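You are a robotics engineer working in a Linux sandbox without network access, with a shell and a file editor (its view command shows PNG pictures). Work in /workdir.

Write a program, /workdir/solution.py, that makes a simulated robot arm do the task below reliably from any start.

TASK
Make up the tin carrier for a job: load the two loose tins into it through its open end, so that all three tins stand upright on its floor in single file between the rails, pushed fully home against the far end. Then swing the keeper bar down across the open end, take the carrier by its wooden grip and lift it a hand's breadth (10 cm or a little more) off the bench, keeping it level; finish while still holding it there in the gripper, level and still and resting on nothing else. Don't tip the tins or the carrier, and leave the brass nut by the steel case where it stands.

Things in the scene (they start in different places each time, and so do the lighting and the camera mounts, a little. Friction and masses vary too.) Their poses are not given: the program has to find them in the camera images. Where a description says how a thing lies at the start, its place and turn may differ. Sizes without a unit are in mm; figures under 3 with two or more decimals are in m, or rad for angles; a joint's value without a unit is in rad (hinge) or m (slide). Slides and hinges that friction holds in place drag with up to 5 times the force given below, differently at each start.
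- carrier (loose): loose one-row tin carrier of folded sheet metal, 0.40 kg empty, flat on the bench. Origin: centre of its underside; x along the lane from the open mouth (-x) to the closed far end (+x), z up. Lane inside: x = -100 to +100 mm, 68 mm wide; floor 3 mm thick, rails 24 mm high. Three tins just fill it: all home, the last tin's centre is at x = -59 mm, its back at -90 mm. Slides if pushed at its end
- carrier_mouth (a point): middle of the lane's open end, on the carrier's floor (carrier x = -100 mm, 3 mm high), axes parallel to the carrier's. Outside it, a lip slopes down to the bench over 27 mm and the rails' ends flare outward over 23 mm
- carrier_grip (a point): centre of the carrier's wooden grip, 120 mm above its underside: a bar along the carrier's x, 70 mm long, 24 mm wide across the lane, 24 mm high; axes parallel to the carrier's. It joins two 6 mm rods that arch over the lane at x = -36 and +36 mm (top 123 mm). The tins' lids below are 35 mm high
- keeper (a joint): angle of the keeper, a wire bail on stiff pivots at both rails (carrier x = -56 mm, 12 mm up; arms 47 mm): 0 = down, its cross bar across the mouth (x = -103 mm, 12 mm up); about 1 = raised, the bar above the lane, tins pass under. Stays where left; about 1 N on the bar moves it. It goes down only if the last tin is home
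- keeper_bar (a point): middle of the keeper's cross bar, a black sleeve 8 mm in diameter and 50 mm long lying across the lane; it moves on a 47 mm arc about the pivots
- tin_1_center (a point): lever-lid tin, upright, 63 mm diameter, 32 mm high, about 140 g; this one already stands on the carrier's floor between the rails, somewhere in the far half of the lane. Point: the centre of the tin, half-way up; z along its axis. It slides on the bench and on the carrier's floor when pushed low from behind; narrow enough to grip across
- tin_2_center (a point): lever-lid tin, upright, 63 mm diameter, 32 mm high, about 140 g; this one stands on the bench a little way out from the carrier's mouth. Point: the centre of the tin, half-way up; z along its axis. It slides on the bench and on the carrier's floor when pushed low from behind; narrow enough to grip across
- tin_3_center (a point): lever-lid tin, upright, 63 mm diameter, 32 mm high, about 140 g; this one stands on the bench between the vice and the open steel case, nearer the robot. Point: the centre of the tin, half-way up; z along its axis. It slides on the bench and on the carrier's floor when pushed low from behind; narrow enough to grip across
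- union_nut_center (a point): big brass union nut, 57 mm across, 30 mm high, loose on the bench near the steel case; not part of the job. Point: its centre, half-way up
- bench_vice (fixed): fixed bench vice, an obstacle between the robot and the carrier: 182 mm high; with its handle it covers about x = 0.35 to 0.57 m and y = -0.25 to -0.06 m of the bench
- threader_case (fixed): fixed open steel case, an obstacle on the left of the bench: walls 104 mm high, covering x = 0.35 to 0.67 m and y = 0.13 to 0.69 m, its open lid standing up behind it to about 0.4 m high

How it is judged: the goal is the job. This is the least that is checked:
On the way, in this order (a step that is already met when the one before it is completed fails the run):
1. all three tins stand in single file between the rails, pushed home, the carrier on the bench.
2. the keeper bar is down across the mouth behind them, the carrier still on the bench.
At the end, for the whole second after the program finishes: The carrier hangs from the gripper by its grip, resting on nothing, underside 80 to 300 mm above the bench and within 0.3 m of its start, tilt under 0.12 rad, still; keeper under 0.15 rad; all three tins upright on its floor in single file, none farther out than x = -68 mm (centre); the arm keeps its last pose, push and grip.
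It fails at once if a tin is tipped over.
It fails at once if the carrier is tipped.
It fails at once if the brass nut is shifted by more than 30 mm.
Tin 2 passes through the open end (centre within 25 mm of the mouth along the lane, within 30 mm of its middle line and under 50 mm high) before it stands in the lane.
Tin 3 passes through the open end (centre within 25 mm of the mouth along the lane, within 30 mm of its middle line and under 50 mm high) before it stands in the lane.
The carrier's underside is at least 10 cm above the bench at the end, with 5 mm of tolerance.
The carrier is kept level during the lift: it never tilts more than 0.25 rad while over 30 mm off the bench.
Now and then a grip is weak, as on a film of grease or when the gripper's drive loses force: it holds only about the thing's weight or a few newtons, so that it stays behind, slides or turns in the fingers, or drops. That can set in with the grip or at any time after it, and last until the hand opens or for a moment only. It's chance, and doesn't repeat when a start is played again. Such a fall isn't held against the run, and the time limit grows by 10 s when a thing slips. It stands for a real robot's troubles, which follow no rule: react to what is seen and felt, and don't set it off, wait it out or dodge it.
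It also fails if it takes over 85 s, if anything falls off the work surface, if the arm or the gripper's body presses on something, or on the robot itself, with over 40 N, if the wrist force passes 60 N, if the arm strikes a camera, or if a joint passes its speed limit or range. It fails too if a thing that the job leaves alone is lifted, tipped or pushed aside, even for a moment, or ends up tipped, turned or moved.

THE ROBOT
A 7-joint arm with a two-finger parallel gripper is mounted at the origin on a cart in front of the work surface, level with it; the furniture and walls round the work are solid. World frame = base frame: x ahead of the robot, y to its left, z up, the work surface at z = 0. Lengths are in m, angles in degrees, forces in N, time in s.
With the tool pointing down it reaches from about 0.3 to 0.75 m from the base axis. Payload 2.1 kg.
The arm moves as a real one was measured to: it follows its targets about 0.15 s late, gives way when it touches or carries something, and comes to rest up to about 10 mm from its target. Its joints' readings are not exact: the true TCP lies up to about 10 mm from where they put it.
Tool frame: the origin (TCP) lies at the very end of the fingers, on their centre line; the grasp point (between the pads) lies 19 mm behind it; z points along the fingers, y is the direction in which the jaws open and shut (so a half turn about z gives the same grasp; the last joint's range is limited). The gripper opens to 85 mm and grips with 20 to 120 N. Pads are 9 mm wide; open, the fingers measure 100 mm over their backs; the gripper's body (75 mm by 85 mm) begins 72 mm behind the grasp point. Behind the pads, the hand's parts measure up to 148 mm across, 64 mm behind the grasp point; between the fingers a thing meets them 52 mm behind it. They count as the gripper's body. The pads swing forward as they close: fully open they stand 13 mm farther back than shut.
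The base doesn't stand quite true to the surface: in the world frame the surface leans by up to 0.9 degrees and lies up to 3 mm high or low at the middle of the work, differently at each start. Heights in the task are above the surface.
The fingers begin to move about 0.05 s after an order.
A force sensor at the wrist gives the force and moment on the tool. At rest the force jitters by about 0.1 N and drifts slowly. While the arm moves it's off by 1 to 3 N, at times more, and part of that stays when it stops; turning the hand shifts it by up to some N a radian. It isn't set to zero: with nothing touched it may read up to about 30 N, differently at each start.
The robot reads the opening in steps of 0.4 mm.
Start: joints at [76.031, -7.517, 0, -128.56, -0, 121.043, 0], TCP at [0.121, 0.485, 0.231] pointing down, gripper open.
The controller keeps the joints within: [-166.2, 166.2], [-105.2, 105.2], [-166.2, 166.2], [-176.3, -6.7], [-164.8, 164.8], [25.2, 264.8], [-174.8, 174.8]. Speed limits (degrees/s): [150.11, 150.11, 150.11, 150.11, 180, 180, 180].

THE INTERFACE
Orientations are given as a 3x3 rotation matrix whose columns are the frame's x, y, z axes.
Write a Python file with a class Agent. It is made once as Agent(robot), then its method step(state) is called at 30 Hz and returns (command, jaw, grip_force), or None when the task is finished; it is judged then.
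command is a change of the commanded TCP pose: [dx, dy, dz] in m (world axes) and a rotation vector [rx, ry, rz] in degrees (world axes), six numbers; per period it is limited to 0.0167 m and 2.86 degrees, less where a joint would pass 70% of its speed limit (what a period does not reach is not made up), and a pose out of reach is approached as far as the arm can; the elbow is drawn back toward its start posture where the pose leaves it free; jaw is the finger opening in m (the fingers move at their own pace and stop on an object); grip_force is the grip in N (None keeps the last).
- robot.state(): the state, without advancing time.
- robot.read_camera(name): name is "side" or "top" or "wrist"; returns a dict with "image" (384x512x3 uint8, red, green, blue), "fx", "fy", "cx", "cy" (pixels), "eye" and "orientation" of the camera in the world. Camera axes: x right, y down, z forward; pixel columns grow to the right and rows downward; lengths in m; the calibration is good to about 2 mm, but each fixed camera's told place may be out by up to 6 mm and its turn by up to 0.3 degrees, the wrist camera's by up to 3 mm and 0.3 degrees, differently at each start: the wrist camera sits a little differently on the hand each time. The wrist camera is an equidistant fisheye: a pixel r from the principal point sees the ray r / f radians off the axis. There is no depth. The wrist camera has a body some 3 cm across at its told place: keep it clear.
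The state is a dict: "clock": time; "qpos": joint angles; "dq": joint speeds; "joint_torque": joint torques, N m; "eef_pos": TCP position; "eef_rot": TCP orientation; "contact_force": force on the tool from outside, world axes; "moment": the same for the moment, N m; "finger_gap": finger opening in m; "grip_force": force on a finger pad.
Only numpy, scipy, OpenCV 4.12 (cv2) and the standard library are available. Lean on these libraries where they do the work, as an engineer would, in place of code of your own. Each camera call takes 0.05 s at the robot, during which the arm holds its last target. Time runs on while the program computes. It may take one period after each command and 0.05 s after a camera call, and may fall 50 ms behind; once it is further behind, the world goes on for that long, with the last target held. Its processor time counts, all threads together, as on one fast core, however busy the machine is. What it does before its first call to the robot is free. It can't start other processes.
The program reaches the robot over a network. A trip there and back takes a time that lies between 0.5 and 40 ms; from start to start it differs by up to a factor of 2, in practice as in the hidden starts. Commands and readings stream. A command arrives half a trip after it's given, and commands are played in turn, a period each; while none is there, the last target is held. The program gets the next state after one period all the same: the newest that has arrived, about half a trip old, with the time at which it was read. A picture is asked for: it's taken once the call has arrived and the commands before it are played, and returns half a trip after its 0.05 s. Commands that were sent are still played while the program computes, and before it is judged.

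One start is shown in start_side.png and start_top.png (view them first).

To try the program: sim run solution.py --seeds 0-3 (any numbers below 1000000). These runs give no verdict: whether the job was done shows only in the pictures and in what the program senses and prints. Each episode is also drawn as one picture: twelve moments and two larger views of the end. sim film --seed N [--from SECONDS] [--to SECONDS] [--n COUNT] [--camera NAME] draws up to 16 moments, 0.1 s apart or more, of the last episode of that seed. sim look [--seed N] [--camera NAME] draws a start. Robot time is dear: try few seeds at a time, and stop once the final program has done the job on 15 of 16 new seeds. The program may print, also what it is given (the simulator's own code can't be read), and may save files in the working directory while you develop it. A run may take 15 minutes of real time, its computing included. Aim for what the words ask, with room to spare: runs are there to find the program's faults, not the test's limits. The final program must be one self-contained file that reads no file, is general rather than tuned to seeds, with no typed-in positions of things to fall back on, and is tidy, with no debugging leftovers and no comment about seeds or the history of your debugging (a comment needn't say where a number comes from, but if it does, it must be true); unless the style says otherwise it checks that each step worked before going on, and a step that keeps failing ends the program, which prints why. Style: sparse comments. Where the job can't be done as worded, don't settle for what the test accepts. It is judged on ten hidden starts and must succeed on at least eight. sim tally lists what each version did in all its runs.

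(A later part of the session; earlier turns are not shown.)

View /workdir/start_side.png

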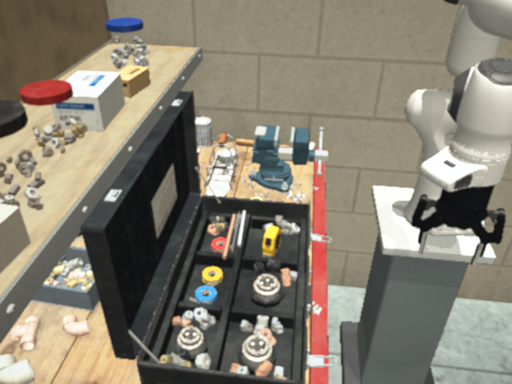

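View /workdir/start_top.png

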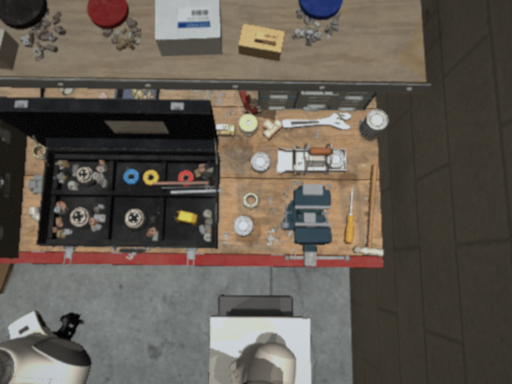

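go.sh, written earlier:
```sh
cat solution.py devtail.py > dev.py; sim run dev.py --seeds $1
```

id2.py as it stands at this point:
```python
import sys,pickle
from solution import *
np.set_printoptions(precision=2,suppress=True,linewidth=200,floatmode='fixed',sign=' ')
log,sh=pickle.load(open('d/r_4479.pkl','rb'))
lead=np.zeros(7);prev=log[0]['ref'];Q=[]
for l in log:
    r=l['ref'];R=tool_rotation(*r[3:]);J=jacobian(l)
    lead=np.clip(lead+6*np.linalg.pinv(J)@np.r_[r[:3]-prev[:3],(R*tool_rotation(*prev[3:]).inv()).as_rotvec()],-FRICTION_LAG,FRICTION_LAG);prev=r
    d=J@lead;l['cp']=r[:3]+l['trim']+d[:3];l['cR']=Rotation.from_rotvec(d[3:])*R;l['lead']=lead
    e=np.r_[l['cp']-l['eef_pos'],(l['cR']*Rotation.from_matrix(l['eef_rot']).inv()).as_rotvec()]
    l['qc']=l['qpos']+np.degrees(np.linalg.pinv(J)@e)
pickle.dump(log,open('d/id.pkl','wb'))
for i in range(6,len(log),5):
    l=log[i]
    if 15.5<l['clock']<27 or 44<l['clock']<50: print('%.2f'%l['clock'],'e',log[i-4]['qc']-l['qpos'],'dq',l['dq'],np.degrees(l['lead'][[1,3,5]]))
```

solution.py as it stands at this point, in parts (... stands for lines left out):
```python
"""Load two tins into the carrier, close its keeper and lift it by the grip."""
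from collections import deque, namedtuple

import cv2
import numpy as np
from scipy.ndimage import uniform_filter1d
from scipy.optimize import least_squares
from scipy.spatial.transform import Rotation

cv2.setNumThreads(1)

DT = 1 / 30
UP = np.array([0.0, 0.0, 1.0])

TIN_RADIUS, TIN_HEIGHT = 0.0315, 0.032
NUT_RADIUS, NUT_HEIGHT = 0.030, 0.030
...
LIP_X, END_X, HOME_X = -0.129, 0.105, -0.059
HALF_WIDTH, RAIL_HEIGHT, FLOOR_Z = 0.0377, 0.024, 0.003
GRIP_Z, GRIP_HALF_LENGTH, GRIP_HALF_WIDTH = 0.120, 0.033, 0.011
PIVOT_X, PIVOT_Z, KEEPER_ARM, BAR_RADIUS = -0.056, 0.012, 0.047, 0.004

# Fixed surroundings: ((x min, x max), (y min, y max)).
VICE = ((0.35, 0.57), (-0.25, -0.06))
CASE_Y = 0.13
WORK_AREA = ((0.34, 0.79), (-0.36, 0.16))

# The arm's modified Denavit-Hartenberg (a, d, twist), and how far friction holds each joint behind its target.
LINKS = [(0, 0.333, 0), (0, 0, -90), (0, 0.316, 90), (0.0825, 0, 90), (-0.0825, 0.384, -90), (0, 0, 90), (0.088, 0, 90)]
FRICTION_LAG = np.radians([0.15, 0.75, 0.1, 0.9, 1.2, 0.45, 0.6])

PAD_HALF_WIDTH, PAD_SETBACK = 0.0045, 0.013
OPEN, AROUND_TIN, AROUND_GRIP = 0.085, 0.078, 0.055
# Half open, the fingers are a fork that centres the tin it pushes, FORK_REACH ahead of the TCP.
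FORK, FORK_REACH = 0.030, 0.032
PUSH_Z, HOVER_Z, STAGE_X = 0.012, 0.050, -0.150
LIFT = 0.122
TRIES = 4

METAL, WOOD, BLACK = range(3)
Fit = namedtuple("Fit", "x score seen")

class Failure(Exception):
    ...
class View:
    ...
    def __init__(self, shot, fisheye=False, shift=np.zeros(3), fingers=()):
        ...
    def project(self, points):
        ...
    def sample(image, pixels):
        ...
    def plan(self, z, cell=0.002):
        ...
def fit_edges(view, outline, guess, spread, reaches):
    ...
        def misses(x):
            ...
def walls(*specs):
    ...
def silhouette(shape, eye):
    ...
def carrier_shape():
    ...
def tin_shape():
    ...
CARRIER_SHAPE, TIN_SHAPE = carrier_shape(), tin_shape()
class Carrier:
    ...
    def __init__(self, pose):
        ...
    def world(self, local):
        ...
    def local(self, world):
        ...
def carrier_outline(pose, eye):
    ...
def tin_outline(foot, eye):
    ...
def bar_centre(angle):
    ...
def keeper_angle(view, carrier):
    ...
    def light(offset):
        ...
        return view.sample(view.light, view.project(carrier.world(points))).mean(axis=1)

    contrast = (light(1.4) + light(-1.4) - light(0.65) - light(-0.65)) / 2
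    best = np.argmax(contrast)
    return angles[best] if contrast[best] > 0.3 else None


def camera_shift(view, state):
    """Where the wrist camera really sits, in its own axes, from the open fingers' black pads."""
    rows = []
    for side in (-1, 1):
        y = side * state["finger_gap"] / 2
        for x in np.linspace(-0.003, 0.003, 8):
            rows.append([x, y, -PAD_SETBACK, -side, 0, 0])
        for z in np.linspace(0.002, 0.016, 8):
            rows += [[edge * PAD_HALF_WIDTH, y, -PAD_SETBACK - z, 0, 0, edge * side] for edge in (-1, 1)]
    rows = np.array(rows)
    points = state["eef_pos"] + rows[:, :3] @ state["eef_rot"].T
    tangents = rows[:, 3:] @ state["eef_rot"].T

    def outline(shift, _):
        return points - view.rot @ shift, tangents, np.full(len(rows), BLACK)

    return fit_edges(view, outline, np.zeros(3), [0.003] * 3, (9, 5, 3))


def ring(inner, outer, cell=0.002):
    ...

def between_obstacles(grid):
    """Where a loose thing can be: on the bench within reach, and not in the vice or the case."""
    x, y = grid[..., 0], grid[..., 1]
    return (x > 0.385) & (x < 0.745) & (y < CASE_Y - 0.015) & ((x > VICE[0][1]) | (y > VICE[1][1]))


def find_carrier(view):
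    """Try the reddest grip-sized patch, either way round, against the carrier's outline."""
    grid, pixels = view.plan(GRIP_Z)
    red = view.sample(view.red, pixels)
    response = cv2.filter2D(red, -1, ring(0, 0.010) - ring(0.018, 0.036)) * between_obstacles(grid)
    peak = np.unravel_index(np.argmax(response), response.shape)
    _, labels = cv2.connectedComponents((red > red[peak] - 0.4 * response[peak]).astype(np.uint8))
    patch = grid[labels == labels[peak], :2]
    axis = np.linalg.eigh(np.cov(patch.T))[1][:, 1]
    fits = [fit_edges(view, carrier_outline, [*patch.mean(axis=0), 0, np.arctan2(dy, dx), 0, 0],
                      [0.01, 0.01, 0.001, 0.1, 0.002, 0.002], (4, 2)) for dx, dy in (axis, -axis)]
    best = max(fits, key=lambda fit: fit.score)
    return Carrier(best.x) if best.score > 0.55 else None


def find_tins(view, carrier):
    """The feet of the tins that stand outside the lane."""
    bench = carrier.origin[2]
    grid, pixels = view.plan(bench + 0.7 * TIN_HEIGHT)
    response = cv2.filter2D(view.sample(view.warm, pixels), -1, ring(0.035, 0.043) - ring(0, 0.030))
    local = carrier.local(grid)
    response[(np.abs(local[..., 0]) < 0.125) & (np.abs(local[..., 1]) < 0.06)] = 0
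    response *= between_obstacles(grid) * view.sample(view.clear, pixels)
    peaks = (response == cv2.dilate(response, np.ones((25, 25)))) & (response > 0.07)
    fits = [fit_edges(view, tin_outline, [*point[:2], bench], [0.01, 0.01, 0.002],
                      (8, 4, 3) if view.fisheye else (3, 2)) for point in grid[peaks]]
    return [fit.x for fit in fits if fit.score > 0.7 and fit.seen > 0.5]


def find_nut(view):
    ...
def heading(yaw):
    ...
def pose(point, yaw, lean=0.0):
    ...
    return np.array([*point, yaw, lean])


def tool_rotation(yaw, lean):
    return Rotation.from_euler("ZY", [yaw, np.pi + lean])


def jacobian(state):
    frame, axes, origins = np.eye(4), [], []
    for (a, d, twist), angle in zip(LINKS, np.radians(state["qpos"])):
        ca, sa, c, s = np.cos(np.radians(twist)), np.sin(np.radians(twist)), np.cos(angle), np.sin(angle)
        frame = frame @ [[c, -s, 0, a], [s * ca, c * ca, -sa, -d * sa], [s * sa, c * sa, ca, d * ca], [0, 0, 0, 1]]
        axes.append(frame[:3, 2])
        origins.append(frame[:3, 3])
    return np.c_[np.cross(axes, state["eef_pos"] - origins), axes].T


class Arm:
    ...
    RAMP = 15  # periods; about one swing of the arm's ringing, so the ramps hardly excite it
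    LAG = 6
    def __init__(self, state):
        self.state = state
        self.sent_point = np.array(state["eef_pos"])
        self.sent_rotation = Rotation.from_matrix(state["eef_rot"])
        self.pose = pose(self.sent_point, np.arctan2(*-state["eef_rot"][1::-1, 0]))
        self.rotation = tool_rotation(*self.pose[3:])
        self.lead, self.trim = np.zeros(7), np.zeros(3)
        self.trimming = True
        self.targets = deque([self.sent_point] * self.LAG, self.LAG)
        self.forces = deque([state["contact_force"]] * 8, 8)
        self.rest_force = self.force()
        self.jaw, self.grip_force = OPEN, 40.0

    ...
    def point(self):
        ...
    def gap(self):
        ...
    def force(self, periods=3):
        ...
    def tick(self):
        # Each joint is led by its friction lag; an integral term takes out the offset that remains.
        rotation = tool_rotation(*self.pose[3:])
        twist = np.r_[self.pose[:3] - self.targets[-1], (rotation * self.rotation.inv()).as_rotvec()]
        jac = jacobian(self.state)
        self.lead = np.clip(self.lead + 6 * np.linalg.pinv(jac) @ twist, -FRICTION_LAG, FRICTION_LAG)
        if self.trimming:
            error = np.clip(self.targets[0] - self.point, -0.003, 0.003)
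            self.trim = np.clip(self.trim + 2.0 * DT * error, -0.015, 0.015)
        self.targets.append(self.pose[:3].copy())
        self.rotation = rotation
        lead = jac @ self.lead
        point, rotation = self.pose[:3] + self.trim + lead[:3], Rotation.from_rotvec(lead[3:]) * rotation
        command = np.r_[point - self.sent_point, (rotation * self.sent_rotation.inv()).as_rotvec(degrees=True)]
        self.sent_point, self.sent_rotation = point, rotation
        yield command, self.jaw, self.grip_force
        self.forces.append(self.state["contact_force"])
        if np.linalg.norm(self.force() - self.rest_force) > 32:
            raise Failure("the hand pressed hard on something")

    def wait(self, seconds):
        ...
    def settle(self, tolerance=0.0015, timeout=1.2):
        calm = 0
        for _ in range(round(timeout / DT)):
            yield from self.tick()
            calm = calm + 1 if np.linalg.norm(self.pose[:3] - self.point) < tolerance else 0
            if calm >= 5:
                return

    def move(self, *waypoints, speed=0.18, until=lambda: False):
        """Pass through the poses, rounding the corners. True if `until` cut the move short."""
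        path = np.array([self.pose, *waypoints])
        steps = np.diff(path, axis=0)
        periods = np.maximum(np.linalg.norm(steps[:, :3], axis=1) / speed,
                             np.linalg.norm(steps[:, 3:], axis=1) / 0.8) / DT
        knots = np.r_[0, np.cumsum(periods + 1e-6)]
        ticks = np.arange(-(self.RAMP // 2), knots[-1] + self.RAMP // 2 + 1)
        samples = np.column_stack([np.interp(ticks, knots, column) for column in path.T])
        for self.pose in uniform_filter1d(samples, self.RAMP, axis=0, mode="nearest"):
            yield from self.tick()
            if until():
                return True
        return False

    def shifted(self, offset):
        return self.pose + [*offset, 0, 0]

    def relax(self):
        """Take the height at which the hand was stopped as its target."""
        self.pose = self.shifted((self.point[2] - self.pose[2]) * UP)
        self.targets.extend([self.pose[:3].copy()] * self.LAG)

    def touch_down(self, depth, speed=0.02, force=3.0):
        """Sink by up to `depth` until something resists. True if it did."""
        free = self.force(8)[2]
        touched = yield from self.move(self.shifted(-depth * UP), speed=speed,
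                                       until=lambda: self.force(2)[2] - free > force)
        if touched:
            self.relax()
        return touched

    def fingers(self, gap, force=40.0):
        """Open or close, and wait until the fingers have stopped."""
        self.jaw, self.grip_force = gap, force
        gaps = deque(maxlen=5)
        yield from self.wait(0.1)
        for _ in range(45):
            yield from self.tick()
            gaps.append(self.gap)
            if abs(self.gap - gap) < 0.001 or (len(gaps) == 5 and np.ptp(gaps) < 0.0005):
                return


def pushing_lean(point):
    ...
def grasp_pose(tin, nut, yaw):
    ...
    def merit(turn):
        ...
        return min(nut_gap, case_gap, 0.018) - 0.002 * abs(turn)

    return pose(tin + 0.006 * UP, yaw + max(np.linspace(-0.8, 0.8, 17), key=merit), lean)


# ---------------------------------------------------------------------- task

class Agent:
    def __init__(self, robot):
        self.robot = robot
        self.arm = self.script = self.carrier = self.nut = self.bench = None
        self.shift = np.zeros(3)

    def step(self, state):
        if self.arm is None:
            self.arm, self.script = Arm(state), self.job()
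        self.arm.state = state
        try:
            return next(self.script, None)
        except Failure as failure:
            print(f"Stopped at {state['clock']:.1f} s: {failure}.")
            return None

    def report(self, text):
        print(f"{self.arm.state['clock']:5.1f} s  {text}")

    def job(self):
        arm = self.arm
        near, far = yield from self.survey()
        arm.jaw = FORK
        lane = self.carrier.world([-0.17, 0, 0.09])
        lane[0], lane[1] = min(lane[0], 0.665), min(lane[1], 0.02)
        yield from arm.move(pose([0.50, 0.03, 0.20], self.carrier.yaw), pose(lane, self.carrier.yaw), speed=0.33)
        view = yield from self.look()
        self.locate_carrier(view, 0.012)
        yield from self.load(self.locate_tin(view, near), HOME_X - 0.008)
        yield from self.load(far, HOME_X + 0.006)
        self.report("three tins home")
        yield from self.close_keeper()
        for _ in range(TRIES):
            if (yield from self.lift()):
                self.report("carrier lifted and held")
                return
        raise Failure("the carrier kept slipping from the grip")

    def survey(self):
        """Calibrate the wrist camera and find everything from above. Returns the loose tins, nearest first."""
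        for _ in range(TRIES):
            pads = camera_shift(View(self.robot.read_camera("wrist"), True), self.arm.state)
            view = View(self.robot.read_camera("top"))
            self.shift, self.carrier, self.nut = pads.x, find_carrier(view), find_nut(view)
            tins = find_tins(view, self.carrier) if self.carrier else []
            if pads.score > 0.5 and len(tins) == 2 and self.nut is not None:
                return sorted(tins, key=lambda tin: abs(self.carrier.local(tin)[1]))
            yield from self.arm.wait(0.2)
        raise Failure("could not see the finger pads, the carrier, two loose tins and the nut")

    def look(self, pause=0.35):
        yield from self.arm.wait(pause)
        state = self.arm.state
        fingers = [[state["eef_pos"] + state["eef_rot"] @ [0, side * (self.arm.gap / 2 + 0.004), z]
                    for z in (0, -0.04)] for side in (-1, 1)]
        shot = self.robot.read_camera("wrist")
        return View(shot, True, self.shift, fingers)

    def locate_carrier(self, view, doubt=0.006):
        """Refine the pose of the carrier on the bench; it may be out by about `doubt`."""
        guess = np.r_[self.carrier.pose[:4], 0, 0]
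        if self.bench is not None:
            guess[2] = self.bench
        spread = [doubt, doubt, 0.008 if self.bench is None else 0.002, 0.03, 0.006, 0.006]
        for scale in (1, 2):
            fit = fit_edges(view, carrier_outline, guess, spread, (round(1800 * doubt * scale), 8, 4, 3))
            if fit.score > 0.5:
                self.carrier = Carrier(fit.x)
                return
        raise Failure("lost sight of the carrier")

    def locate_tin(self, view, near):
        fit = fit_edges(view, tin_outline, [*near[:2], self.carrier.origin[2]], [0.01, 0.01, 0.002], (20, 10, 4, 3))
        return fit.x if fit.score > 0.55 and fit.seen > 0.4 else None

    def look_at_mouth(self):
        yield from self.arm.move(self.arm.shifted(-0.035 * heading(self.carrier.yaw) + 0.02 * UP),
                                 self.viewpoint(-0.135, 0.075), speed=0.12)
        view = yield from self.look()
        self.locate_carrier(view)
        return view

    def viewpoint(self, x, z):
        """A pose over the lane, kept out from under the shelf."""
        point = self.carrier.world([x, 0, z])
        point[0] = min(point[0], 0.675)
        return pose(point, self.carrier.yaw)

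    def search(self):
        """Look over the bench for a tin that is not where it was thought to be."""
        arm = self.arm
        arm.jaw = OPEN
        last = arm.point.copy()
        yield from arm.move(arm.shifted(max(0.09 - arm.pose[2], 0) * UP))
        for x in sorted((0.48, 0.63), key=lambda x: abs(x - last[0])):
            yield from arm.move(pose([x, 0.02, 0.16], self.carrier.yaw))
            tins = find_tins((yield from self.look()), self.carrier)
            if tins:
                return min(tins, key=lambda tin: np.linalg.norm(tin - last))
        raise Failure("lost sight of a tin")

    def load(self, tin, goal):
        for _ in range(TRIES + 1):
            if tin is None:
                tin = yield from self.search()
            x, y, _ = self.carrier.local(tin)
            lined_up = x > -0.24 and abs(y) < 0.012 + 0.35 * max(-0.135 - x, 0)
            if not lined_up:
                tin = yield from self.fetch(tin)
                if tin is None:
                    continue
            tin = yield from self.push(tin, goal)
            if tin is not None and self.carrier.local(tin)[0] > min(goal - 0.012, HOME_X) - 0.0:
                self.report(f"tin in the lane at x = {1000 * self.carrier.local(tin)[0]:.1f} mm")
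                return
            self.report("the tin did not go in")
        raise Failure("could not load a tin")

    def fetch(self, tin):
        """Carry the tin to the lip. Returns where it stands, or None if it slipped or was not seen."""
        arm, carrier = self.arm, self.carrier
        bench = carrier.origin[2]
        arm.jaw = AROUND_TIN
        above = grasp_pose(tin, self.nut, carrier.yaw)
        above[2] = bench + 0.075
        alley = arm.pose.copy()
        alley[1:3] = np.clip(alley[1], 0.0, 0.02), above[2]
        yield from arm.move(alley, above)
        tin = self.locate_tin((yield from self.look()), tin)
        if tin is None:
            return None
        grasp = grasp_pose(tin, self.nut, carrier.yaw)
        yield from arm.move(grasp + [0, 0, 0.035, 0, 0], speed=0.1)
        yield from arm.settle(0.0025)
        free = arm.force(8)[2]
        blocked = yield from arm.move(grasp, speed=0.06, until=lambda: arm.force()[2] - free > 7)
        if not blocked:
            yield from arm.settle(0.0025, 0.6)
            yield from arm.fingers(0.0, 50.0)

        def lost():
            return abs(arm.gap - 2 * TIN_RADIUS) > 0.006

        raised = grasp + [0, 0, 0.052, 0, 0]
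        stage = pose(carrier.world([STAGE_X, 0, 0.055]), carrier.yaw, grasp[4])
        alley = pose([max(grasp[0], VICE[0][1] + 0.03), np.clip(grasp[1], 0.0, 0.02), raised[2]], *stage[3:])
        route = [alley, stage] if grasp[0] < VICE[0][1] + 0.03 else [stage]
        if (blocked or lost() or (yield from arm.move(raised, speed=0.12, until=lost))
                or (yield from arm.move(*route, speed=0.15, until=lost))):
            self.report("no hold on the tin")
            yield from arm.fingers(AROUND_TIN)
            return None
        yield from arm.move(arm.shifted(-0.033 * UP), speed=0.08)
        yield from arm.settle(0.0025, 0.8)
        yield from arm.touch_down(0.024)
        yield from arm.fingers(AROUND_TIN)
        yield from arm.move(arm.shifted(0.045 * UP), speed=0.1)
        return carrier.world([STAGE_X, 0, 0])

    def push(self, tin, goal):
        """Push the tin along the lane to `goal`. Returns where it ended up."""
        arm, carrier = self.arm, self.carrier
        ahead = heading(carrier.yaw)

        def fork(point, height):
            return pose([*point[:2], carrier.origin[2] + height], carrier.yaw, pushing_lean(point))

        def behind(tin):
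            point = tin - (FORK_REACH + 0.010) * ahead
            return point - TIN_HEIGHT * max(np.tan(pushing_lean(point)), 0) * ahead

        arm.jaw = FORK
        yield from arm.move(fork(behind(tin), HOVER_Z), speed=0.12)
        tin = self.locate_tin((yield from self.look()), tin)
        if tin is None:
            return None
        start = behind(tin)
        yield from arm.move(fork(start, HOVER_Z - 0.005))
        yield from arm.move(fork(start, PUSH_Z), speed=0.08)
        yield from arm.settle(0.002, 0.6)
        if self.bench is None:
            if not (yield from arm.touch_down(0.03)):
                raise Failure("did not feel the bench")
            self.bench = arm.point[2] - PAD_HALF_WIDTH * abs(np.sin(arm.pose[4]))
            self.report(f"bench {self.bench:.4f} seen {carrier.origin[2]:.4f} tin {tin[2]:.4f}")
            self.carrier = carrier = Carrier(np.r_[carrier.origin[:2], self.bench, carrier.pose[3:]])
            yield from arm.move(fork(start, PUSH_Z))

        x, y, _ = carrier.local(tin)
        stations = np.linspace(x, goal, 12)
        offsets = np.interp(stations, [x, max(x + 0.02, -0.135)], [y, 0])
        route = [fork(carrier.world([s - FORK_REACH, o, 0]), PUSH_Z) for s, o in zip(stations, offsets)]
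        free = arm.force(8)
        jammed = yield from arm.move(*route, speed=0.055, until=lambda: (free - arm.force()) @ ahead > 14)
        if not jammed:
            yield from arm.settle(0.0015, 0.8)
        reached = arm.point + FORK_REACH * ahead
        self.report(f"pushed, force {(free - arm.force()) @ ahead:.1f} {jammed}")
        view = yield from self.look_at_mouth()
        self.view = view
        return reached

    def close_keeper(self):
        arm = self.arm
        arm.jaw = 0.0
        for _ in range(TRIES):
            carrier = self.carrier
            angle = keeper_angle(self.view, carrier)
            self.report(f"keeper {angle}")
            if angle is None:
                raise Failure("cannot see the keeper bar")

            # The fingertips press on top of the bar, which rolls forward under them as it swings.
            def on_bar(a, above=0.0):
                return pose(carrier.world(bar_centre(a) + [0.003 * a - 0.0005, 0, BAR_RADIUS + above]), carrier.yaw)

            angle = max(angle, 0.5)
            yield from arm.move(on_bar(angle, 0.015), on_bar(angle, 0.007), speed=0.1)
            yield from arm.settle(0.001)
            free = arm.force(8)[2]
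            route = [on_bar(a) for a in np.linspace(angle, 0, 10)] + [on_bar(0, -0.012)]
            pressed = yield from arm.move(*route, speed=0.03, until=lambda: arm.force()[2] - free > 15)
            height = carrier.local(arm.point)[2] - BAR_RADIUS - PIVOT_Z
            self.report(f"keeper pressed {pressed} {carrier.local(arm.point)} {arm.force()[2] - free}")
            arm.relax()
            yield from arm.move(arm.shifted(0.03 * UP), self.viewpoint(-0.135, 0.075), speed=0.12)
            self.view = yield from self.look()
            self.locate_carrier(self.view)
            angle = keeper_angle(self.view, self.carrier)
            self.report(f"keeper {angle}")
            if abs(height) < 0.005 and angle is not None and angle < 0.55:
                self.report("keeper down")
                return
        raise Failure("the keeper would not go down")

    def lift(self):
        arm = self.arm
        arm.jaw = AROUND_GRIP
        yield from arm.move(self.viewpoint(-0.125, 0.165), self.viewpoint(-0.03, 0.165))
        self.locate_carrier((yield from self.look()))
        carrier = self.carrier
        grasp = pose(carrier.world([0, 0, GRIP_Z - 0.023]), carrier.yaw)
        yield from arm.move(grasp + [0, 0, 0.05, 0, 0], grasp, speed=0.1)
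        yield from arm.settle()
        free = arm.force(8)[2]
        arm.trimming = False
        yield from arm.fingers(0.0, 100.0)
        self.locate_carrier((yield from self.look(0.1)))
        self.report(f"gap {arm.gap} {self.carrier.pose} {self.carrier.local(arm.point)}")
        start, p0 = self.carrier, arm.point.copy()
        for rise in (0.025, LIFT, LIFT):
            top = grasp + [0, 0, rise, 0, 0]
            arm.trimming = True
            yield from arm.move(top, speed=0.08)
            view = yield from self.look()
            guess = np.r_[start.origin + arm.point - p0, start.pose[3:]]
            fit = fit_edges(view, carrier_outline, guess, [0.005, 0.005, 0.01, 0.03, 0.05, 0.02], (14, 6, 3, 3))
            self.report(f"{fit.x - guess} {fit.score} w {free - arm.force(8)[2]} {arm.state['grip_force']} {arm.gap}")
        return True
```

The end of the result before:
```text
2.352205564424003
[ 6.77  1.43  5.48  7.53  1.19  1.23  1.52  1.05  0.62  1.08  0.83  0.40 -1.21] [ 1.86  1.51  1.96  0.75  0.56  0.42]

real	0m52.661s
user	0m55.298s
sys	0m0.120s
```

```bash
cd /workdir; python3 - <<'E'
s=open('solution.py').read()
old=s[s.index("# The arm's modified"):s.index("PAD_HALF_WIDTH, PAD_SETBACK =")]
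new='''# The arm: modified Denavit-Hartenberg (a, d, twist), and a model of how it yields to its joints' friction.
LINKS = [(0, 0.333, 0), (0, 0, -90), (0, 0.316, 90), (0.0825, 0, 90), (-0.0825, 0.384, -90), (0, 0, 90), (0.088, 0, 90)]
FLANGE_TO_TCP = 0.191
JOINT_STIFFNESS = np.diag([40, 30, 50, 25, 35, 25, 10])
FLANGE_STIFFNESS = np.diag([700, 700, 700, 15, 15, 15])
JOINT_FRICTION = np.array([1.2, 1.5, 1.0, 0.65, 1.0, 0.8, 0.4])
FF, SW, KI, CL = 0.8, 0.002, 2.0, 0.003

'''
s=s.replace(old,new)
old=s[s.index("def jacobian"):s.index("class Arm")]
new='''def jacobians(state):
    """The arm's Jacobians at the TCP and at the flange."""
    frame, axes, origins = np.eye(4), [], []
    for (a, d, twist), angle in zip(LINKS, np.radians(state["qpos"])):
        ca, sa, c, s = np.cos(np.radians(twist)), np.sin(np.radians(twist)), np.cos(angle), np.sin(angle)
        frame = frame @ [[c, -s, 0, a], [s * ca, c * ca, -sa, -d * sa], [s * sa, c * sa, ca, d * ca], [0, 0, 0, 1]]
        axes.append(frame[:3, 2])
        origins.append(frame[:3, 3])
    tcp = state["eef_pos"]
    return [np.c_[np.cross(axes, point - origins), axes].T for point in (tcp, tcp - FLANGE_TO_TCP * axes[-1])]


'''
s=s.replace(old,new)
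old=s[s.index("        # Each joint is led"):s.index("        point, rotation = self.pose[:3] + self.trim + lead")]
new='''        # The target is led by what joint friction will hold back; an integral term takes out the rest.
        rotation = tool_rotation(*self.pose[3:])
        twist = np.r_[self.pose[:3] - self.targets[-1], (rotation * self.rotation.inv()).as_rotvec()]
        at_tcp, at_flange = jacobians(self.state)
        self.sliding = np.clip(self.sliding + np.linalg.pinv(at_tcp) @ twist / SW, -1, 1)
        stiffness = JOINT_STIFFNESS + at_flange.T @ FLANGE_STIFFNESS @ at_flange
        lead = at_tcp @ np.linalg.solve(stiffness, FF * JOINT_FRICTION * self.sliding)
        if self.trimming:
            error = np.clip(self.targets[0] - self.point, -CL, CL)
            self.trim = np.clip(self.trim + KI * DT * error, -0.015, 0.015)
        self.targets.append(self.pose[:3].copy())
        self.rotation = rotation
'''
s=s.replace(old,new).replace("self.lead, self.trim =","self.sliding, self.trim =")
open('solution.py','w').write(s)
E
cat > sur.py <<'E'
import solution as S
from solution import *
np.set_printoptions(precision=1,suppress=True,linewidth=200,floatmode='fixed',sign=' ')
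def fk(q):
    T=np.eye(4)
    for (a,d,al),t in zip(LINKS,q):
        ca,sa,c,s=np.cos(np.radians(al)),np.sin(np.radians(al)),np.cos(t),np.sin(t)
        T=T@[[c,-s,0,a],[s*ca,c*ca,-sa,-d*sa],[s*sa,c*sa,ca,d*ca],[0,0,0,1]]
    return dict(qpos=np.degrees(q),eef_pos=T[:3,3]+.298*T[:3,2],eef_rot=T[:3,:3],contact_force=np.zeros(3),finger_gap=0)
def run():
    q=np.radians([0,32,0,-97,0,129,-90.]);qc=q.copy();v=np.zeros(7);a=Arm(fk(q));Y=-np.pi/2;marks=[]
    def job():
        P=lambda x,y,z,l=0,**k:a.move(pose([x,y,z],Y,l),**k)
        for args,sp in [((.66,.02,.05,-.1),.12),((.66,.02,.012,-.1),.08),((.67,-.12,.012,-.28),.055),((.67,-.08,.075),.12),((.5,.04,.075),.18),((.5,.04,.04),.1),((.5,.04,.006),.06),((.5,.04,.058),.12),((.66,-.06,.055),.15),((.66,-.06,.02),.08),((.66,-.06,.06),.1),((.66,-.13,.06),.1),((.66,-.11,.016),.03),((.66,-.1,.165),.18),((.66,-.21,.165),.18),((.66,-.21,.097),.1),((.66,-.21,.22),.08)]:
            yield from P(*args,speed=sp);yield from a.wait(.4);marks.append(a.point-a.pose[:3])
    tau=np.array([1.23,1.52,1.05,.62,1.08,.83,.4]);E=[];cm=deque([np.zeros(6)],2);cs=fk(qc);cp,cR=cs['eef_pos'],Rotation.from_matrix(cs['eef_rot'])
    for c,_,_ in job():
        cm.append(c);c=cm[0];cp=cp+c[:3];cR=Rotation.from_rotvec(c[3:],degrees=True)*cR
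        cs=fk(qc);qc=qc+np.linalg.pinv(jacobians(cs)[0])@np.r_[cp-cs['eef_pos'],(cR*Rotation.from_matrix(cs['eef_rot']).inv()).as_rotvec()]
        J,F=jacobians(a.state);Jt,Jr=F[:3].T@F[:3],F[3:].T@F[3:];T=DT
        K=JOINT_STIFFNESS+677*Jt+14.3*Jr;B=1.19*np.diag([4,6,5,5,3,2,1.])+55*Jt+2*Jr;M=np.diag([.6,.6,.5,.4,.15,.15,.1])+7.5*Jt
        A=M/T+B+K*T;r=M@v/T+K@(qc-q)-1.2*J[2]
        for _ in range(12):
            for j in range(7):
                g=r[j]-A[j]@v+A[j,j]*v[j];v[j]=np.sign(g)*max(abs(g)-tau[j],0)/A[j,j]
        q=q+v*T;a.state=fk(q);E.append(a.point-a.targets[0])
    E=np.array(E[20:])*1e3;m=np.array(marks)*1e3
    return 'rms',E.std(0),'max',np.abs(E).max(0),'end rms',m.std(0),'max',np.abs(m).max(0)
for p in [(0,.002,2.2,.005),(0,.002,0,.005),(.8,.002,2,.003),(1,.002,2,.003),(1,.002,1,.003),(1,.001,1,.003),(.9,.001,1.5,.002),(1,.0005,1.5,.002),(.9,.004,1.5,.002)]:
    S.FF,S.SW,S.KI,S.CL=p;print(p,*run())
E
python3 sur.py
```

```text
(0, 0.002, 2.2, 0.005) rms [ 4.1  1.9  1.9] max [ 12.5   8.7   8.6] end rms [ 1.8  1.3  1.4] max [ 5.2  3.0  2.9]
(0, 0.002, 0, 0.005) rms [ 4.9  3.3  2.4] max [ 9.4  8.0  6.3] end rms [ 4.8  3.1  2.3] max [ 8.4  5.7  4.0]
(0.8, 0.002, 2, 0.003) rms [ 1.2  1.3  1.0] max [ 3.3  5.1  3.8] end rms [ 0.8  1.1  1.2] max [ 1.6  2.2  2.8]
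(1, 0.002, 2, 0.003) rms [ 0.9  1.4  1.1] max [ 3.2  6.3  4.1] end rms [ 0.8  1.1  1.2] max [ 1.6  2.3  2.8]
(1, 0.002, 1, 0.003) rms [ 0.9  1.6  1.4] max [ 3.3  7.1  5.6] end rms [ 0.6  0.9  1.0] max [ 1.5  1.6  2.3]
(1, 0.001, 1, 0.003) rms [ 0.9  1.6  1.4] max [ 3.2  7.0  5.6] end rms [ 0.7  0.9  0.9] max [ 1.5  1.6  2.2]
(0.9, 0.001, 1.5, 0.002) rms [ 1.1  1.5  1.2] max [ 2.9  6.3  4.8] end rms [ 0.8  0.9  1.0] max [ 1.5  1.7  2.2]
(1, 0.0005, 1.5, 0.002) rms [ 0.9  1.6  1.3] max [ 3.1  6.9  5.2] end rms [ 0.8  1.1  1.0] max [ 1.2  1.8  2.3]
(0.9, 0.004, 1.5, 0.002) rms [ 1.0  1.4  1.2] max [ 3.3  6.3  4.8] end rms [ 0.6  0.8  1.0] max [ 1.2  1.6  2.3]
```

```bash
cd /workdir; python3 - <<'E'
s=open('solution.py').read()
s=s.replace("FF, SW, KI, CL = 0.8, 0.002, 2.0, 0.003\n","").replace("twist / SW","twist / 0.002").replace("FF * JOINT","0.9 * JOINT").replace("-CL, CL","-0.003, 0.003").replace("KI * DT","1.5 * DT")
s=s.replace("from scipy.optimize import least_squares\n","from scipy.optimize import least_squares\nfrom scipy.signal import fftconvolve\n")
s=s.replace('''def camera_shift(''','''def last_tin(view, carrier):
    """The foot of the tin nearest the mouth, found by the concentric edges of its lid; or None."""
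    xs, ys = np.arange(-180, -12) / 1000, np.arange(-40, 41) / 1000
    grid = np.stack(np.broadcast_arrays(xs[:, None], ys, FLOOR_Z + TIN_HEIGHT), -1)
    pixels = view.project(carrier.world(grid))
    dx, dy = np.gradient(view.sample(view.light, pixels))
    doubled = (dx + 1j * dy) ** 2
    doubled *= view.sample(view.clear, pixels) / (np.abs(doubled) + 0.012 ** 2)
    offsets = np.arange(-33, 34)[:, None] + 1j * np.arange(-33, 34)
    band = (np.abs(offsets) > 16) & (np.abs(offsets) < 32.5)
    response = fftconvolve(doubled, band * np.exp(-2j * np.angle(offsets)) / band.sum(), "valid").real
    row, column = np.unravel_index(np.argmax(response), response.shape)
    print('lid', response.max().round(2), xs[row+33], ys[column+33])
    return carrier.world([xs[row + 33], ys[column + 33], 0]) if response[row, column] > 0.12 else None


def camera_shift(''')
old=s[s.index("def find_carrier"):s.index("def find_tins")]
new='''def find_carrier(view, bench=0.0):
    """Try the reddest grip-sized patch, either way round, against the carrier's outline."""
    grid, pixels = view.plan(bench + GRIP_Z)
    red = view.sample(view.red, pixels)
    response = cv2.filter2D(red, -1, ring(0, 0.010) - ring(0.018, 0.036))
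    response *= between_obstacles(grid) * view.sample(view.clear, pixels)
    peak = np.unravel_index(np.argmax(response), response.shape)
    _, labels = cv2.connectedComponents((red > red[peak] - 0.4 * response[peak]).astype(np.uint8))
    patch = grid[labels == labels[peak], :2]
    if len(patch) < 100:
        return None
    axis = np.linalg.eigh(np.cov(patch.T))[1][:, 1]
    fits = [fit_edges(view, carrier_outline, [*patch.mean(axis=0), bench, np.arctan2(dy, dx), 0, 0],
                      [0.01, 0.01, 0.001, 0.1, 0.002, 0.002], (12, 6, 3) if view.fisheye else (4, 2))
            for dx, dy in (axis, -axis)]
    best = max(fits, key=lambda fit: fit.score)
    return Carrier(best.x) if best.score > 0.55 else None


'''
s=s.replace(old,new)

old=s[s.index("    def move(self"):s.index("    def shifted")]
new='''    def move(self, *waypoints, speed=0.18, until=lambda: False):
        """Pass through the poses, rounding the corners. True if `until` cut the move short."""
        path = np.array([self.pose, *waypoints])
        steps = np.diff(path, axis=0)
        periods = np.maximum(np.linalg.norm(steps[:, :3], axis=1) / speed,
                             np.linalg.norm(steps[:, 3:], axis=1) / 0.7) / DT
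        knots = np.r_[0, np.cumsum(periods + 1e-6)]
        ticks = np.arange(-(self.RAMP // 2), knots[-1] + self.RAMP // 2 + 1)
        samples = np.column_stack([np.interp(ticks, knots, column) for column in path.T])
        for self.pose in uniform_filter1d(samples, self.RAMP, axis=0, mode="nearest"):
            yield from self.tick()
            if until():
                return True
        return False

    def press(self, *waypoints, speed, until):
        """A move into contact, during which the integral term must not wind up."""
        self.trimming = False
        stopped = yield from self.move(*waypoints, speed=speed, until=until)
        self.pose = pose(self.point, *self.pose[3:])
        self.targets.extend([self.pose[:3]] * self.LAG)
        self.trimming = True
        return stopped

'''
s=s.replace(old,new)
old=s[s.index("    def relax"):s.index("    def fingers")]
new='''    def pushed_up(self, force):
        """A test for the hand being pushed up by `force` more than it is now."""
        free = self.force(8)[2]
        return lambda: self.force(2)[2] - free > force

    def touch_down(self, depth):
        """Sink by up to `depth` until something resists. True if it did."""
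        return (yield from self.press(self.shifted(-depth * UP), speed=0.022, until=self.pushed_up(3)))

'''
s=s.replace(old,new)

old=s[s.index("class Agent"):]
new='''class Agent:
    def __init__(self, robot):
        self.robot = robot
        self.arm = self.script = self.carrier = self.nut = self.bench = self.view = None
        self.shift = np.zeros(3)

    def step(self, state):
        if self.arm is None:
            self.arm, self.script = Arm(state), self.job()
        self.arm.state = state
        try:
            return next(self.script, None)
        except Failure as failure:
            self.report(f"stopped: {failure}")
            return None

    def report(self, text):
        print(f"{self.arm.state['clock']:5.1f} s  {text}")

    def job(self):
        near, far = yield from self.survey()
        yield from self.approach()
        yield from self.load(near, last=False)
        yield from self.load(far, last=True)
        yield from self.close_keeper()
        for _ in range(TRIES):
            if (yield from self.lift()):
                return
        raise Failure("could not get a firm hold on the carrier")

    # Looking

    def survey(self):
        """Calibrate the wrist camera and find everything from above. Returns the loose tins, nearest first."""
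        for _ in range(TRIES):
            pads = camera_shift(View(self.robot.read_camera("wrist"), True), self.arm.state)
            view = View(self.robot.read_camera("top"))
            self.shift, self.carrier, self.nut = pads.x, find_carrier(view), find_nut(view)
            tins = find_tins(view, self.carrier) if self.carrier else []
            if pads.score > 0.5 and len(tins) == 2 and self.nut is not None:
                return sorted(tins, key=lambda tin: abs(self.carrier.local(tin)[1]))
            yield from self.arm.wait(0.2)
        raise Failure("could not see the finger pads, the carrier, two loose tins and the nut")

    def look(self, pause=0.35):
        yield from self.arm.wait(pause)
        state = self.arm.state
        fingers = [[state["eef_pos"] + state["eef_rot"] @ [0, side * (self.arm.gap / 2 + 0.004), z]
                    for z in (0, -0.04)] for side in (-1, 1)]
        self.view = View(self.robot.read_camera("wrist"), True, self.shift, fingers)

    def locate_carrier(self, doubt=0.006):
        """Refine the pose of the carrier on the bench, which may be out by about `doubt`."""
        z, z_doubt = (0.0, 0.008) if self.bench is None else (self.bench, 0.002)
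        guess = [*self.carrier.origin[:2], z, self.carrier.yaw, 0, 0]
        for d in (doubt, 2 * doubt):
            fit = fit_edges(self.view, carrier_outline, guess, [d, d, z_doubt, 0.03, 0.006, 0.006],
                            (round(2000 * d), 8, 4, 3))
            print('   car', fit)
            if fit.score > 0.5:
                self.carrier = Carrier(fit.x)
                return
        raise Failure("lost sight of the carrier")

    def locate_tin(self, near):
        fit = fit_edges(self.view, tin_outline, [*near[:2], self.carrier.origin[2]], [0.01, 0.01, 0.002],
                        (20, 10, 4, 3))
        print('   tin', fit, fit.x - near)
        return fit.x if fit.score > 0.5 and fit.seen > 0.4 else None

    def viewpoint(self, x, z):
        """A pose over the lane, kept out from under the shelf."""
        point = self.carrier.world([x, 0, z])
        point[0] = min(point[0], SHELF_CLEAR_X)
        return pose(point, self.carrier.yaw)

    def approach(self):
        self.arm.jaw = FORK
        lane = self.viewpoint(-0.17, 0.09)
        lane[1] = min(lane[1], ALLEY_Y)
        yield from self.arm.move(pose([VICE[0][1] - 0.07, ALLEY_Y, VICE_HEIGHT + 0.02], lane[3]), lane, speed=0.33)
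        yield from self.look()
        self.locate_carrier(0.012)

    def look_at_mouth(self, *via):
        yield from self.arm.move(*via, self.viewpoint(-0.135, 0.075), speed=0.13)
        yield from self.look()
        self.locate_carrier()

    def search(self):
        """Look over the bench for a tin that is not where it was thought to be."""
        arm = self.arm
        last = arm.point.copy()
        yield from arm.move(arm.shifted(max(0.09 - arm.pose[2], 0) * UP))
        arm.jaw = OPEN
        spots = [(VICE[0][1] - 0.09, ALLEY_Y + 0.04), (VICE[0][1] + 0.05, ALLEY_Y)]
        for spot in sorted(spots, key=lambda spot: abs(spot[0] - last[0])):
            yield from arm.move(pose([*spot, 0.17], self.carrier.yaw))
            yield from self.look()
            tins = find_tins(self.view, self.carrier)
            if tins:
                return min(tins, key=lambda tin: np.linalg.norm(tin - last))
        raise Failure("lost sight of a tin")

    # Loading

    def load(self, tin, last):
        """Get one tin into the lane. The last is pushed on until the far end takes the carrier along."""
        for _ in range(TRIES + 1):
            if tin is None:
                tin = yield from self.search()
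            x, y, _ = self.carrier.local(tin)
            if tin[1] > CASE_Y - 0.065 or abs(y) > 0.012 + 0.35 * np.clip(-0.135 - x, 0, 0.07):
                tin = yield from self.fetch(tin)
            if tin is not None:
                tin = yield from self.push(tin, HOME_X + (0.008 if last else -0.010))
            if tin is not None:
                x = self.carrier.local(tin)[0]
                if abs(x - HOME_X) < 0.003 or (not last and x > HOME_X - 0.02):
                    self.report(f"{'three tins home' if last else 'tin in the lane'}, at x = {1000 * x:.0f} mm")
                    return
                self.report(f"the tin stopped at x = {1000 * x:.0f} mm")
        raise Failure("could not load a tin")

    def fetch(self, tin):
        """Carry the tin to the lip. Returns where it stands, or None if it slipped or was not seen."""
        arm, carrier = self.arm, self.carrier
        arm.jaw = AROUND_TIN
        above = grasp_pose(tin, self.nut, carrier.yaw)
        above[2] = carrier.origin[2] + 0.075
        alley = pose([arm.pose[0], ALLEY_Y, above[2]], *arm.pose[3:])
        yield from arm.move(*([alley] if arm.pose[1] < 0 else []), above)
        yield from self.look()
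        tin = self.locate_tin(tin)
        if tin is None:
            return None
        grasp = grasp_pose(tin, self.nut, carrier.yaw)
        yield from arm.move(grasp + [0, 0, 0.035, 0, 0], speed=0.1)
        yield from arm.settle(0.0025)
        if (yield from arm.move(grasp, speed=0.06, until=arm.pushed_up(7))):
            self.report("a finger met something beside the tin")
            return None
        yield from arm.settle(0.0025, 0.6)
        yield from arm.fingers(0.0, 70.0)

        def lost():
            return abs(arm.gap - 2 * TIN_RADIUS) > 0.007

        raised = grasp + [0, 0, 0.048, 0, 0]
        stage = pose(carrier.world([STAGE_X, 0, 0.05]), carrier.yaw, grasp[4])
        alley = pose([VICE[0][1] + 0.03, ALLEY_Y, raised[2]], *stage[3:])
        route = [alley, stage] if grasp[0] < alley[0] else [stage]
        if (lost() or (yield from arm.move(raised, speed=0.12, until=lost))
                or (yield from arm.move(*route, speed=0.15, until=lost))):
            self.report("the tin slipped from the fingers")
            return None
        if not (yield from arm.move(arm.shifted(-0.03 * UP), speed=0.07, until=arm.pushed_up(6))):
            yield from arm.settle(0.0025, 0.6)
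            yield from arm.touch_down(0.018)
        dropped = lost()
        yield from arm.fingers(AROUND_TIN)
        yield from arm.move(arm.shifted(0.045 * UP), speed=0.1)
        return None if dropped else carrier.world([STAGE_X, 0, 0])

    def push(self, tin, goal, height=PUSH_Z):
        """Push the tin along the lane to x = `goal`. Returns where it is seen afterwards, or None."""
        arm = self.arm
        ahead = heading(self.carrier.yaw)

        def fork(point, z):
            return pose([*point[:2], self.carrier.origin[2] + z], self.carrier.yaw, pushing_lean(point))

        def behind():
            point = tin - (FORK_REACH + 0.010) * ahead
            return point - TIN_HEIGHT * max(np.tan(pushing_lean(point)), 0) * ahead

        arm.jaw = FORK
        yield from arm.move(fork(behind(), HOVER_Z), speed=0.12)
        if self.carrier.local(tin)[0] < LIP_X - 0.015:
            yield from self.look()
            tin = self.locate_tin(tin)
            if tin is None:
                return None
        start = behind()
        if (yield from arm.move(fork(start, HOVER_Z - 0.01), fork(start, height), speed=0.06, until=arm.pushed_up(7))):
            self.report("the fingers met something behind the tin")
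            return None
        yield from arm.settle(0.002, 0.6)
        if self.bench is None:
            yield from self.feel_bench()
            yield from arm.move(fork(start, height))

        carrier = self.carrier
        x, y, _ = carrier.local(tin)
        stations = np.linspace(x, goal - 0.005, 12)
        offsets = np.interp(stations, [x, max(x + 0.02, -0.135)], [y, 0])
        route = [fork(carrier.world([s - FORK_REACH, o, 0]), height) for s, o in zip(stations, offsets)]
        free = arm.force(8)

        def jammed():
            return (free - arm.force()) @ ahead > 18

        def arrived():
            return jammed() or carrier.local(arm.point)[0] + FORK_REACH > goal - 0.001

        if not (yield from arm.move(*route, speed=0.055, until=jammed)):
            yield from arm.press(arm.shifted(0.025 * ahead), speed=0.025, until=arrived)
        print('   pushed', carrier.local(arm.point), (free - arm.force()) @ ahead)
        yield from self.look_at_mouth(arm.shifted(-0.03 * ahead + 0.02 * UP))
        return last_tin(self.view, self.carrier)

    def feel_bench(self):
        arm, carrier = self.arm, self.carrier
        if not (yield from arm.touch_down(0.03)):
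            raise Failure("did not feel the bench")
        self.bench = arm.point[2] - PAD_HALF_WIDTH * abs(np.sin(arm.pose[4]))
        print('   bench', self.bench, carrier.origin[2])
        self.carrier = Carrier([*carrier.origin[:2], self.bench, *carrier.pose[3:]])

    # Closing

    def close_keeper(self):
        """Starts and ends looking at the mouth."""
        arm = self.arm

        def on_bar(angle, above=0.0):
            # The bar rolls outward under the fingertips as it swings down.
            point = bar_centre(angle) + [0.003 * angle - 0.0005, 0, BAR_RADIUS + above]
            return pose(self.carrier.world(point), self.carrier.yaw)

        for _ in range(TRIES):
            angle = keeper_angle(self.view, self.carrier)
            print('   keeper', angle)
            if angle is None:
                raise Failure("cannot see the keeper bar")
            # From above, all angles below 0.5 look much alike; only touch tells them apart.
            angle = max(angle, 0.5)
            arm.jaw = 0.0
            yield from arm.move(on_bar(angle, 0.016), on_bar(angle, 0.007), speed=0.1)
            yield from arm.settle(0.0012, 0.8)
            blocked = arm.pushed_up(16)
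            if not (yield from arm.move(*[on_bar(a) for a in np.linspace(angle, 0, 10)], speed=0.035, until=blocked)):
                yield from arm.press(on_bar(0, -0.014), speed=0.03, until=blocked)
            height = self.carrier.local(arm.point)[2] - BAR_RADIUS - PIVOT_Z
            print('   pressed', self.carrier.local(arm.point))
            yield from self.look_at_mouth(arm.shifted(0.03 * UP))
            angle = keeper_angle(self.view, self.carrier)
            print('   keeper', angle)
            if abs(height) < 0.005 and angle is not None and angle < 0.55:
                self.report("keeper down")
                return
            self.report("the keeper did not go down")
            yield from self.push_home_if_out(PUSH_Z if angle is not None and angle > 0.8 else None)
        raise Failure("the keeper would not go down")

    def push_home_if_out(self, height):
        tin = last_tin(self.view, self.carrier)
        if tin is None:
            raise Failure("a tin has left the carrier")
        if height is not None and self.carrier.local(tin)[0] < HOME_X - 0.004:
            yield from self.push(tin, HOME_X + 0.008, height)

    # Lifting

    def lift(self):
        """True once the carrier hangs level at height; otherwise it is left on the bench, ready for another try."""
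        arm = self.arm
        arm.jaw = AROUND_GRIP
        clear = self.viewpoint(min(self.carrier.local(arm.point)[0], -0.03), 0.165)
        yield from arm.move(clear, self.viewpoint(-0.03, 0.165))
        yield from self.look()
        self.locate_carrier()
        grasp = pose(self.carrier.world([0, 0, GRIP_Z - 0.022]), self.carrier.yaw)
        if (yield from arm.move(grasp + [0, 0, 0.05, 0, 0], grasp, speed=0.1, until=arm.pushed_up(10))):
            self.report("a finger met something beside the grip")
            return False
        yield from arm.settle()
        free = arm.force(8)[2]
        arm.trimming = False
        yield from arm.fingers(0.0, 110.0)
        yield from self.look(0.1)
        arm.trimming = True
        self.locate_carrier()
        in_hand = [arm.state["eef_rot"].T @ part for part in (self.carrier.origin - arm.point, self.carrier.rot)]

        def lost():
            return abs(arm.gap - 2 * GRIP_HALF_WIDTH) > 0.005

        def rise():
            """How high the carrier hangs, or None unless it is level and still where it was gripped."""
            origin, rot = (arm.state["eef_rot"] @ part for part in in_hand)
            expected = Carrier([*arm.point + origin, *Rotation.from_matrix(rot).as_euler("ZYX")])
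            fit = fit_edges(self.view, carrier_outline, expected.pose, [0.005, 0.005, 0.01, 0.03, 0.05, 0.02],
                            (14, 6, 3, 3))
            seen = Carrier(fit.x)
            slide = np.linalg.norm(seen.world(GRIP_Z * UP) - expected.world(GRIP_Z * UP))
            weight = free - arm.force(8)[2]
            print('   held', fit.x - expected.pose, fit.x[4:], fit.score, slide, weight, arm.gap, arm.state['grip_force'])
            firm = not lost() and weight > 4 and fit.score > 0.45 and slide < 0.006
            return seen.origin[2] - self.carrier.origin[2] if firm and np.hypot(*fit.x[4:]) < 0.08 else None

        top = grasp + [0, 0, LIFT, 0, 0]
        top[0] = min(top[0], SHELF_CLEAR_X)
        height = None
        for stage in (grasp + [0, 0, 0.022, 0, 0], top, top):
            if lost() or (yield from arm.move(stage, speed=0.09, until=lost)):
                height = None
                break
            yield from self.look()
            height = rise()
            if height is None:
                break
        if height is not None and height > 0.105:
            self.report(f"holding the carrier {1000 * height:.0f} mm above the bench")
            return True
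        self.report("the carrier slipped")
        yield from self.recover(grasp, free, lost)
        return False

    def recover(self, grasp, free, lost):
        """Put the carrier down if it is still held, find it again, and make sure of the keeper and the tins."""
        arm = self.arm
        shaken = arm.point[2] - grasp[2] > 0.03

        def landed():
            return lost() or arm.force()[2] - free > 4

        if not lost():
            if not (shaken and (yield from arm.move(grasp + [0, 0, 0.025, 0, 0], speed=0.1, until=landed))):
                yield from arm.press(grasp - [0, 0, 0.004, 0, 0], speed=0.04, until=landed)
        yield from arm.fingers(AROUND_GRIP)
        above = self.viewpoint(-0.03, 0.165)
        yield from arm.move(arm.shifted(max(above[2] - arm.pose[2], 0) * UP), above)
        yield from self.look()
        self.carrier = find_carrier(self.view, self.bench) or self.carrier
        self.locate_carrier()
        if shaken:
            yield from self.look_at_mouth(self.viewpoint(-0.135, 0.165))
            yield from self.close_keeper()
            yield from self.push_home_if_out(OVER_KEEPER_Z)
'''
s=s.replace(old,new)
s=s.replace("CASE_Y = 0.13\n","VICE_HEIGHT, CASE_Y = 0.182, 0.13\nALLEY_Y, SHELF_CLEAR_X = 0.01, 0.675\n")
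s=s.replace("PUSH_Z, HOVER_Z, STAGE_X = 0.012, 0.050, -0.150","PUSH_Z, OVER_KEEPER_Z, HOVER_Z, STAGE_X = 0.012, 0.024, 0.050, -0.150")
open('solution.py','w').write(s)
E
cat > t6.py <<'E'
import pickle
from solution import *
log,sh=pickle.load(open('d/r_4479.pkl','rb'))
for n,c,s,car,shift in sh:
    if n=='wrist' and car is not None and s['clock']<42:
        nxt=[l['car'] for l in log if l['clock']>s['clock']][0];print(s['clock'],end=' ');last_tin(View(c,True,shift),Carrier(nxt))
E
python3 t6.py; sh go.sh 1
```

```text
3.4417 lid 0.21 -0.056 0.004
5.0583 lid 0.18 -0.113 0.007
13.9417 lid 0.41 -0.069 -0.002
16.0583 lid 0.09 -0.073 -0.002
27.8083 lid 0.4 -0.063 -0.003
34.9167 lid 0.48 -0.059 -0.001
41.4583 lid 0.46 -0.059 0.0
seed 1: ran (51.85 s)
  peaks (forces smoothed over 0.04 s; joint_speed as a share of its limit): {'wrist_N': 15.1, 'joint_speed': 0.45}
  printed:
       car Fit(x=array([ 0.6701, -0.2308,  0.0044, -1.4469,  0.0002,  0.    ]), score=np.float64(0.6964285714285714), seen=np.float64(0.32))
       tin Fit(x=array([ 0.6265, -0.0342,  0.0047]), score=np.float64(1.0), seen=np.float64(1.0)) [ 0.0084 -0.0118  0.0046]
       bench 0.0025134287044575434 0.004445585162259476
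       pushed [-0.1011  0.0002  0.0129] 2.420329710381358
       car Fit(x=array([ 0.67  , -0.2323,  0.0041, -1.45  ,  0.0009, -0.0021]), score=np.float64(0.6781609195402298), seen=np.float64(0.49714285714285716))
    lid 0.33 -0.067 0.0
     13.9 s  tin in the lane, at x = -67 mm
       tin Fit(x=array([0.5088, 0.0431, 0.0047]), score=np.float64(1.0), seen=np.float64(1.0)) [ 0.0095 -0.0124  0.0046]
       tin Fit(x=array([ 0.653 , -0.0784,  0.0049]), score=np.float64(0.7142857142857143), seen=np.float64(0.9333333333333333)) [0.0011 0.005  0.0006]
       pushed [-0.0829  0.0016  0.0144] 10.327865806867553
       car Fit(x=array([ 0.6716, -0.2438,  0.0041, -1.4507,  0.0017, -0.0006]), score=np.float64(0.6296296296296297), seen=np.float64(0.46285714285714286))
    lid 0.4 -0.059 0.001
     34.2 s  three tins home, at x = -59 mm
       keeper 1.0699999999999994
       pressed [-0.1048  0.0004  0.0141]
       car Fit(x=array([ 0.6716, -0.2438,  0.004 , -1.4509, -0.0011, -0.0021]), score=np.float64(0.6521739130434783), seen=np.float64(0.5257142857142857))
       keeper 0.1599999999999999
     41.0 s  keeper down
       car Fit(x=array([ 0.6708, -0.2444,  0.0031, -1.4562, -0.0048, -0.0057]), score=np.float64(0.6909090909090909), seen=np.float64(0.9428571428571428))
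       car Fit(x=array([ 0.6709, -0.2429,  0.004 , -1.4551, -0.0011, -0.0012]), score=np.float64(0.6808510638297872), seen=np.float64(0.5371428571428571))
       held [-0.0005 -0.0005  0.0005 -0.0019 -0.0298 -0.0104] [-0.0279 -0.0145] 0.75 0.003274620000281759 7.683305305239946 0.021175 108.18778830384872
       held [-0.0004 -0.0005  0.0007 -0.0012 -0.0293 -0.0108] [-0.025  -0.0154] 0.7717391304347826 0.0032495828009563715 7.963611155549399 0.021175 108.1441131504971
       held [-0.0003 -0.0005  0.0007 -0.0012 -0.0294 -0.0105] [-0.0249 -0.0151] 0.7608695652173914 0.003238742977892518 7.946990080261989 0.021175 108.13588539368993
     50.4 s  holding the carrier 125 mm above the bench
    log 1271 shift [ 0.0014 -0.0006  0.0017]
seed 1 drawn, picture: /workdir/pics/film_27_1.png
1 run
```

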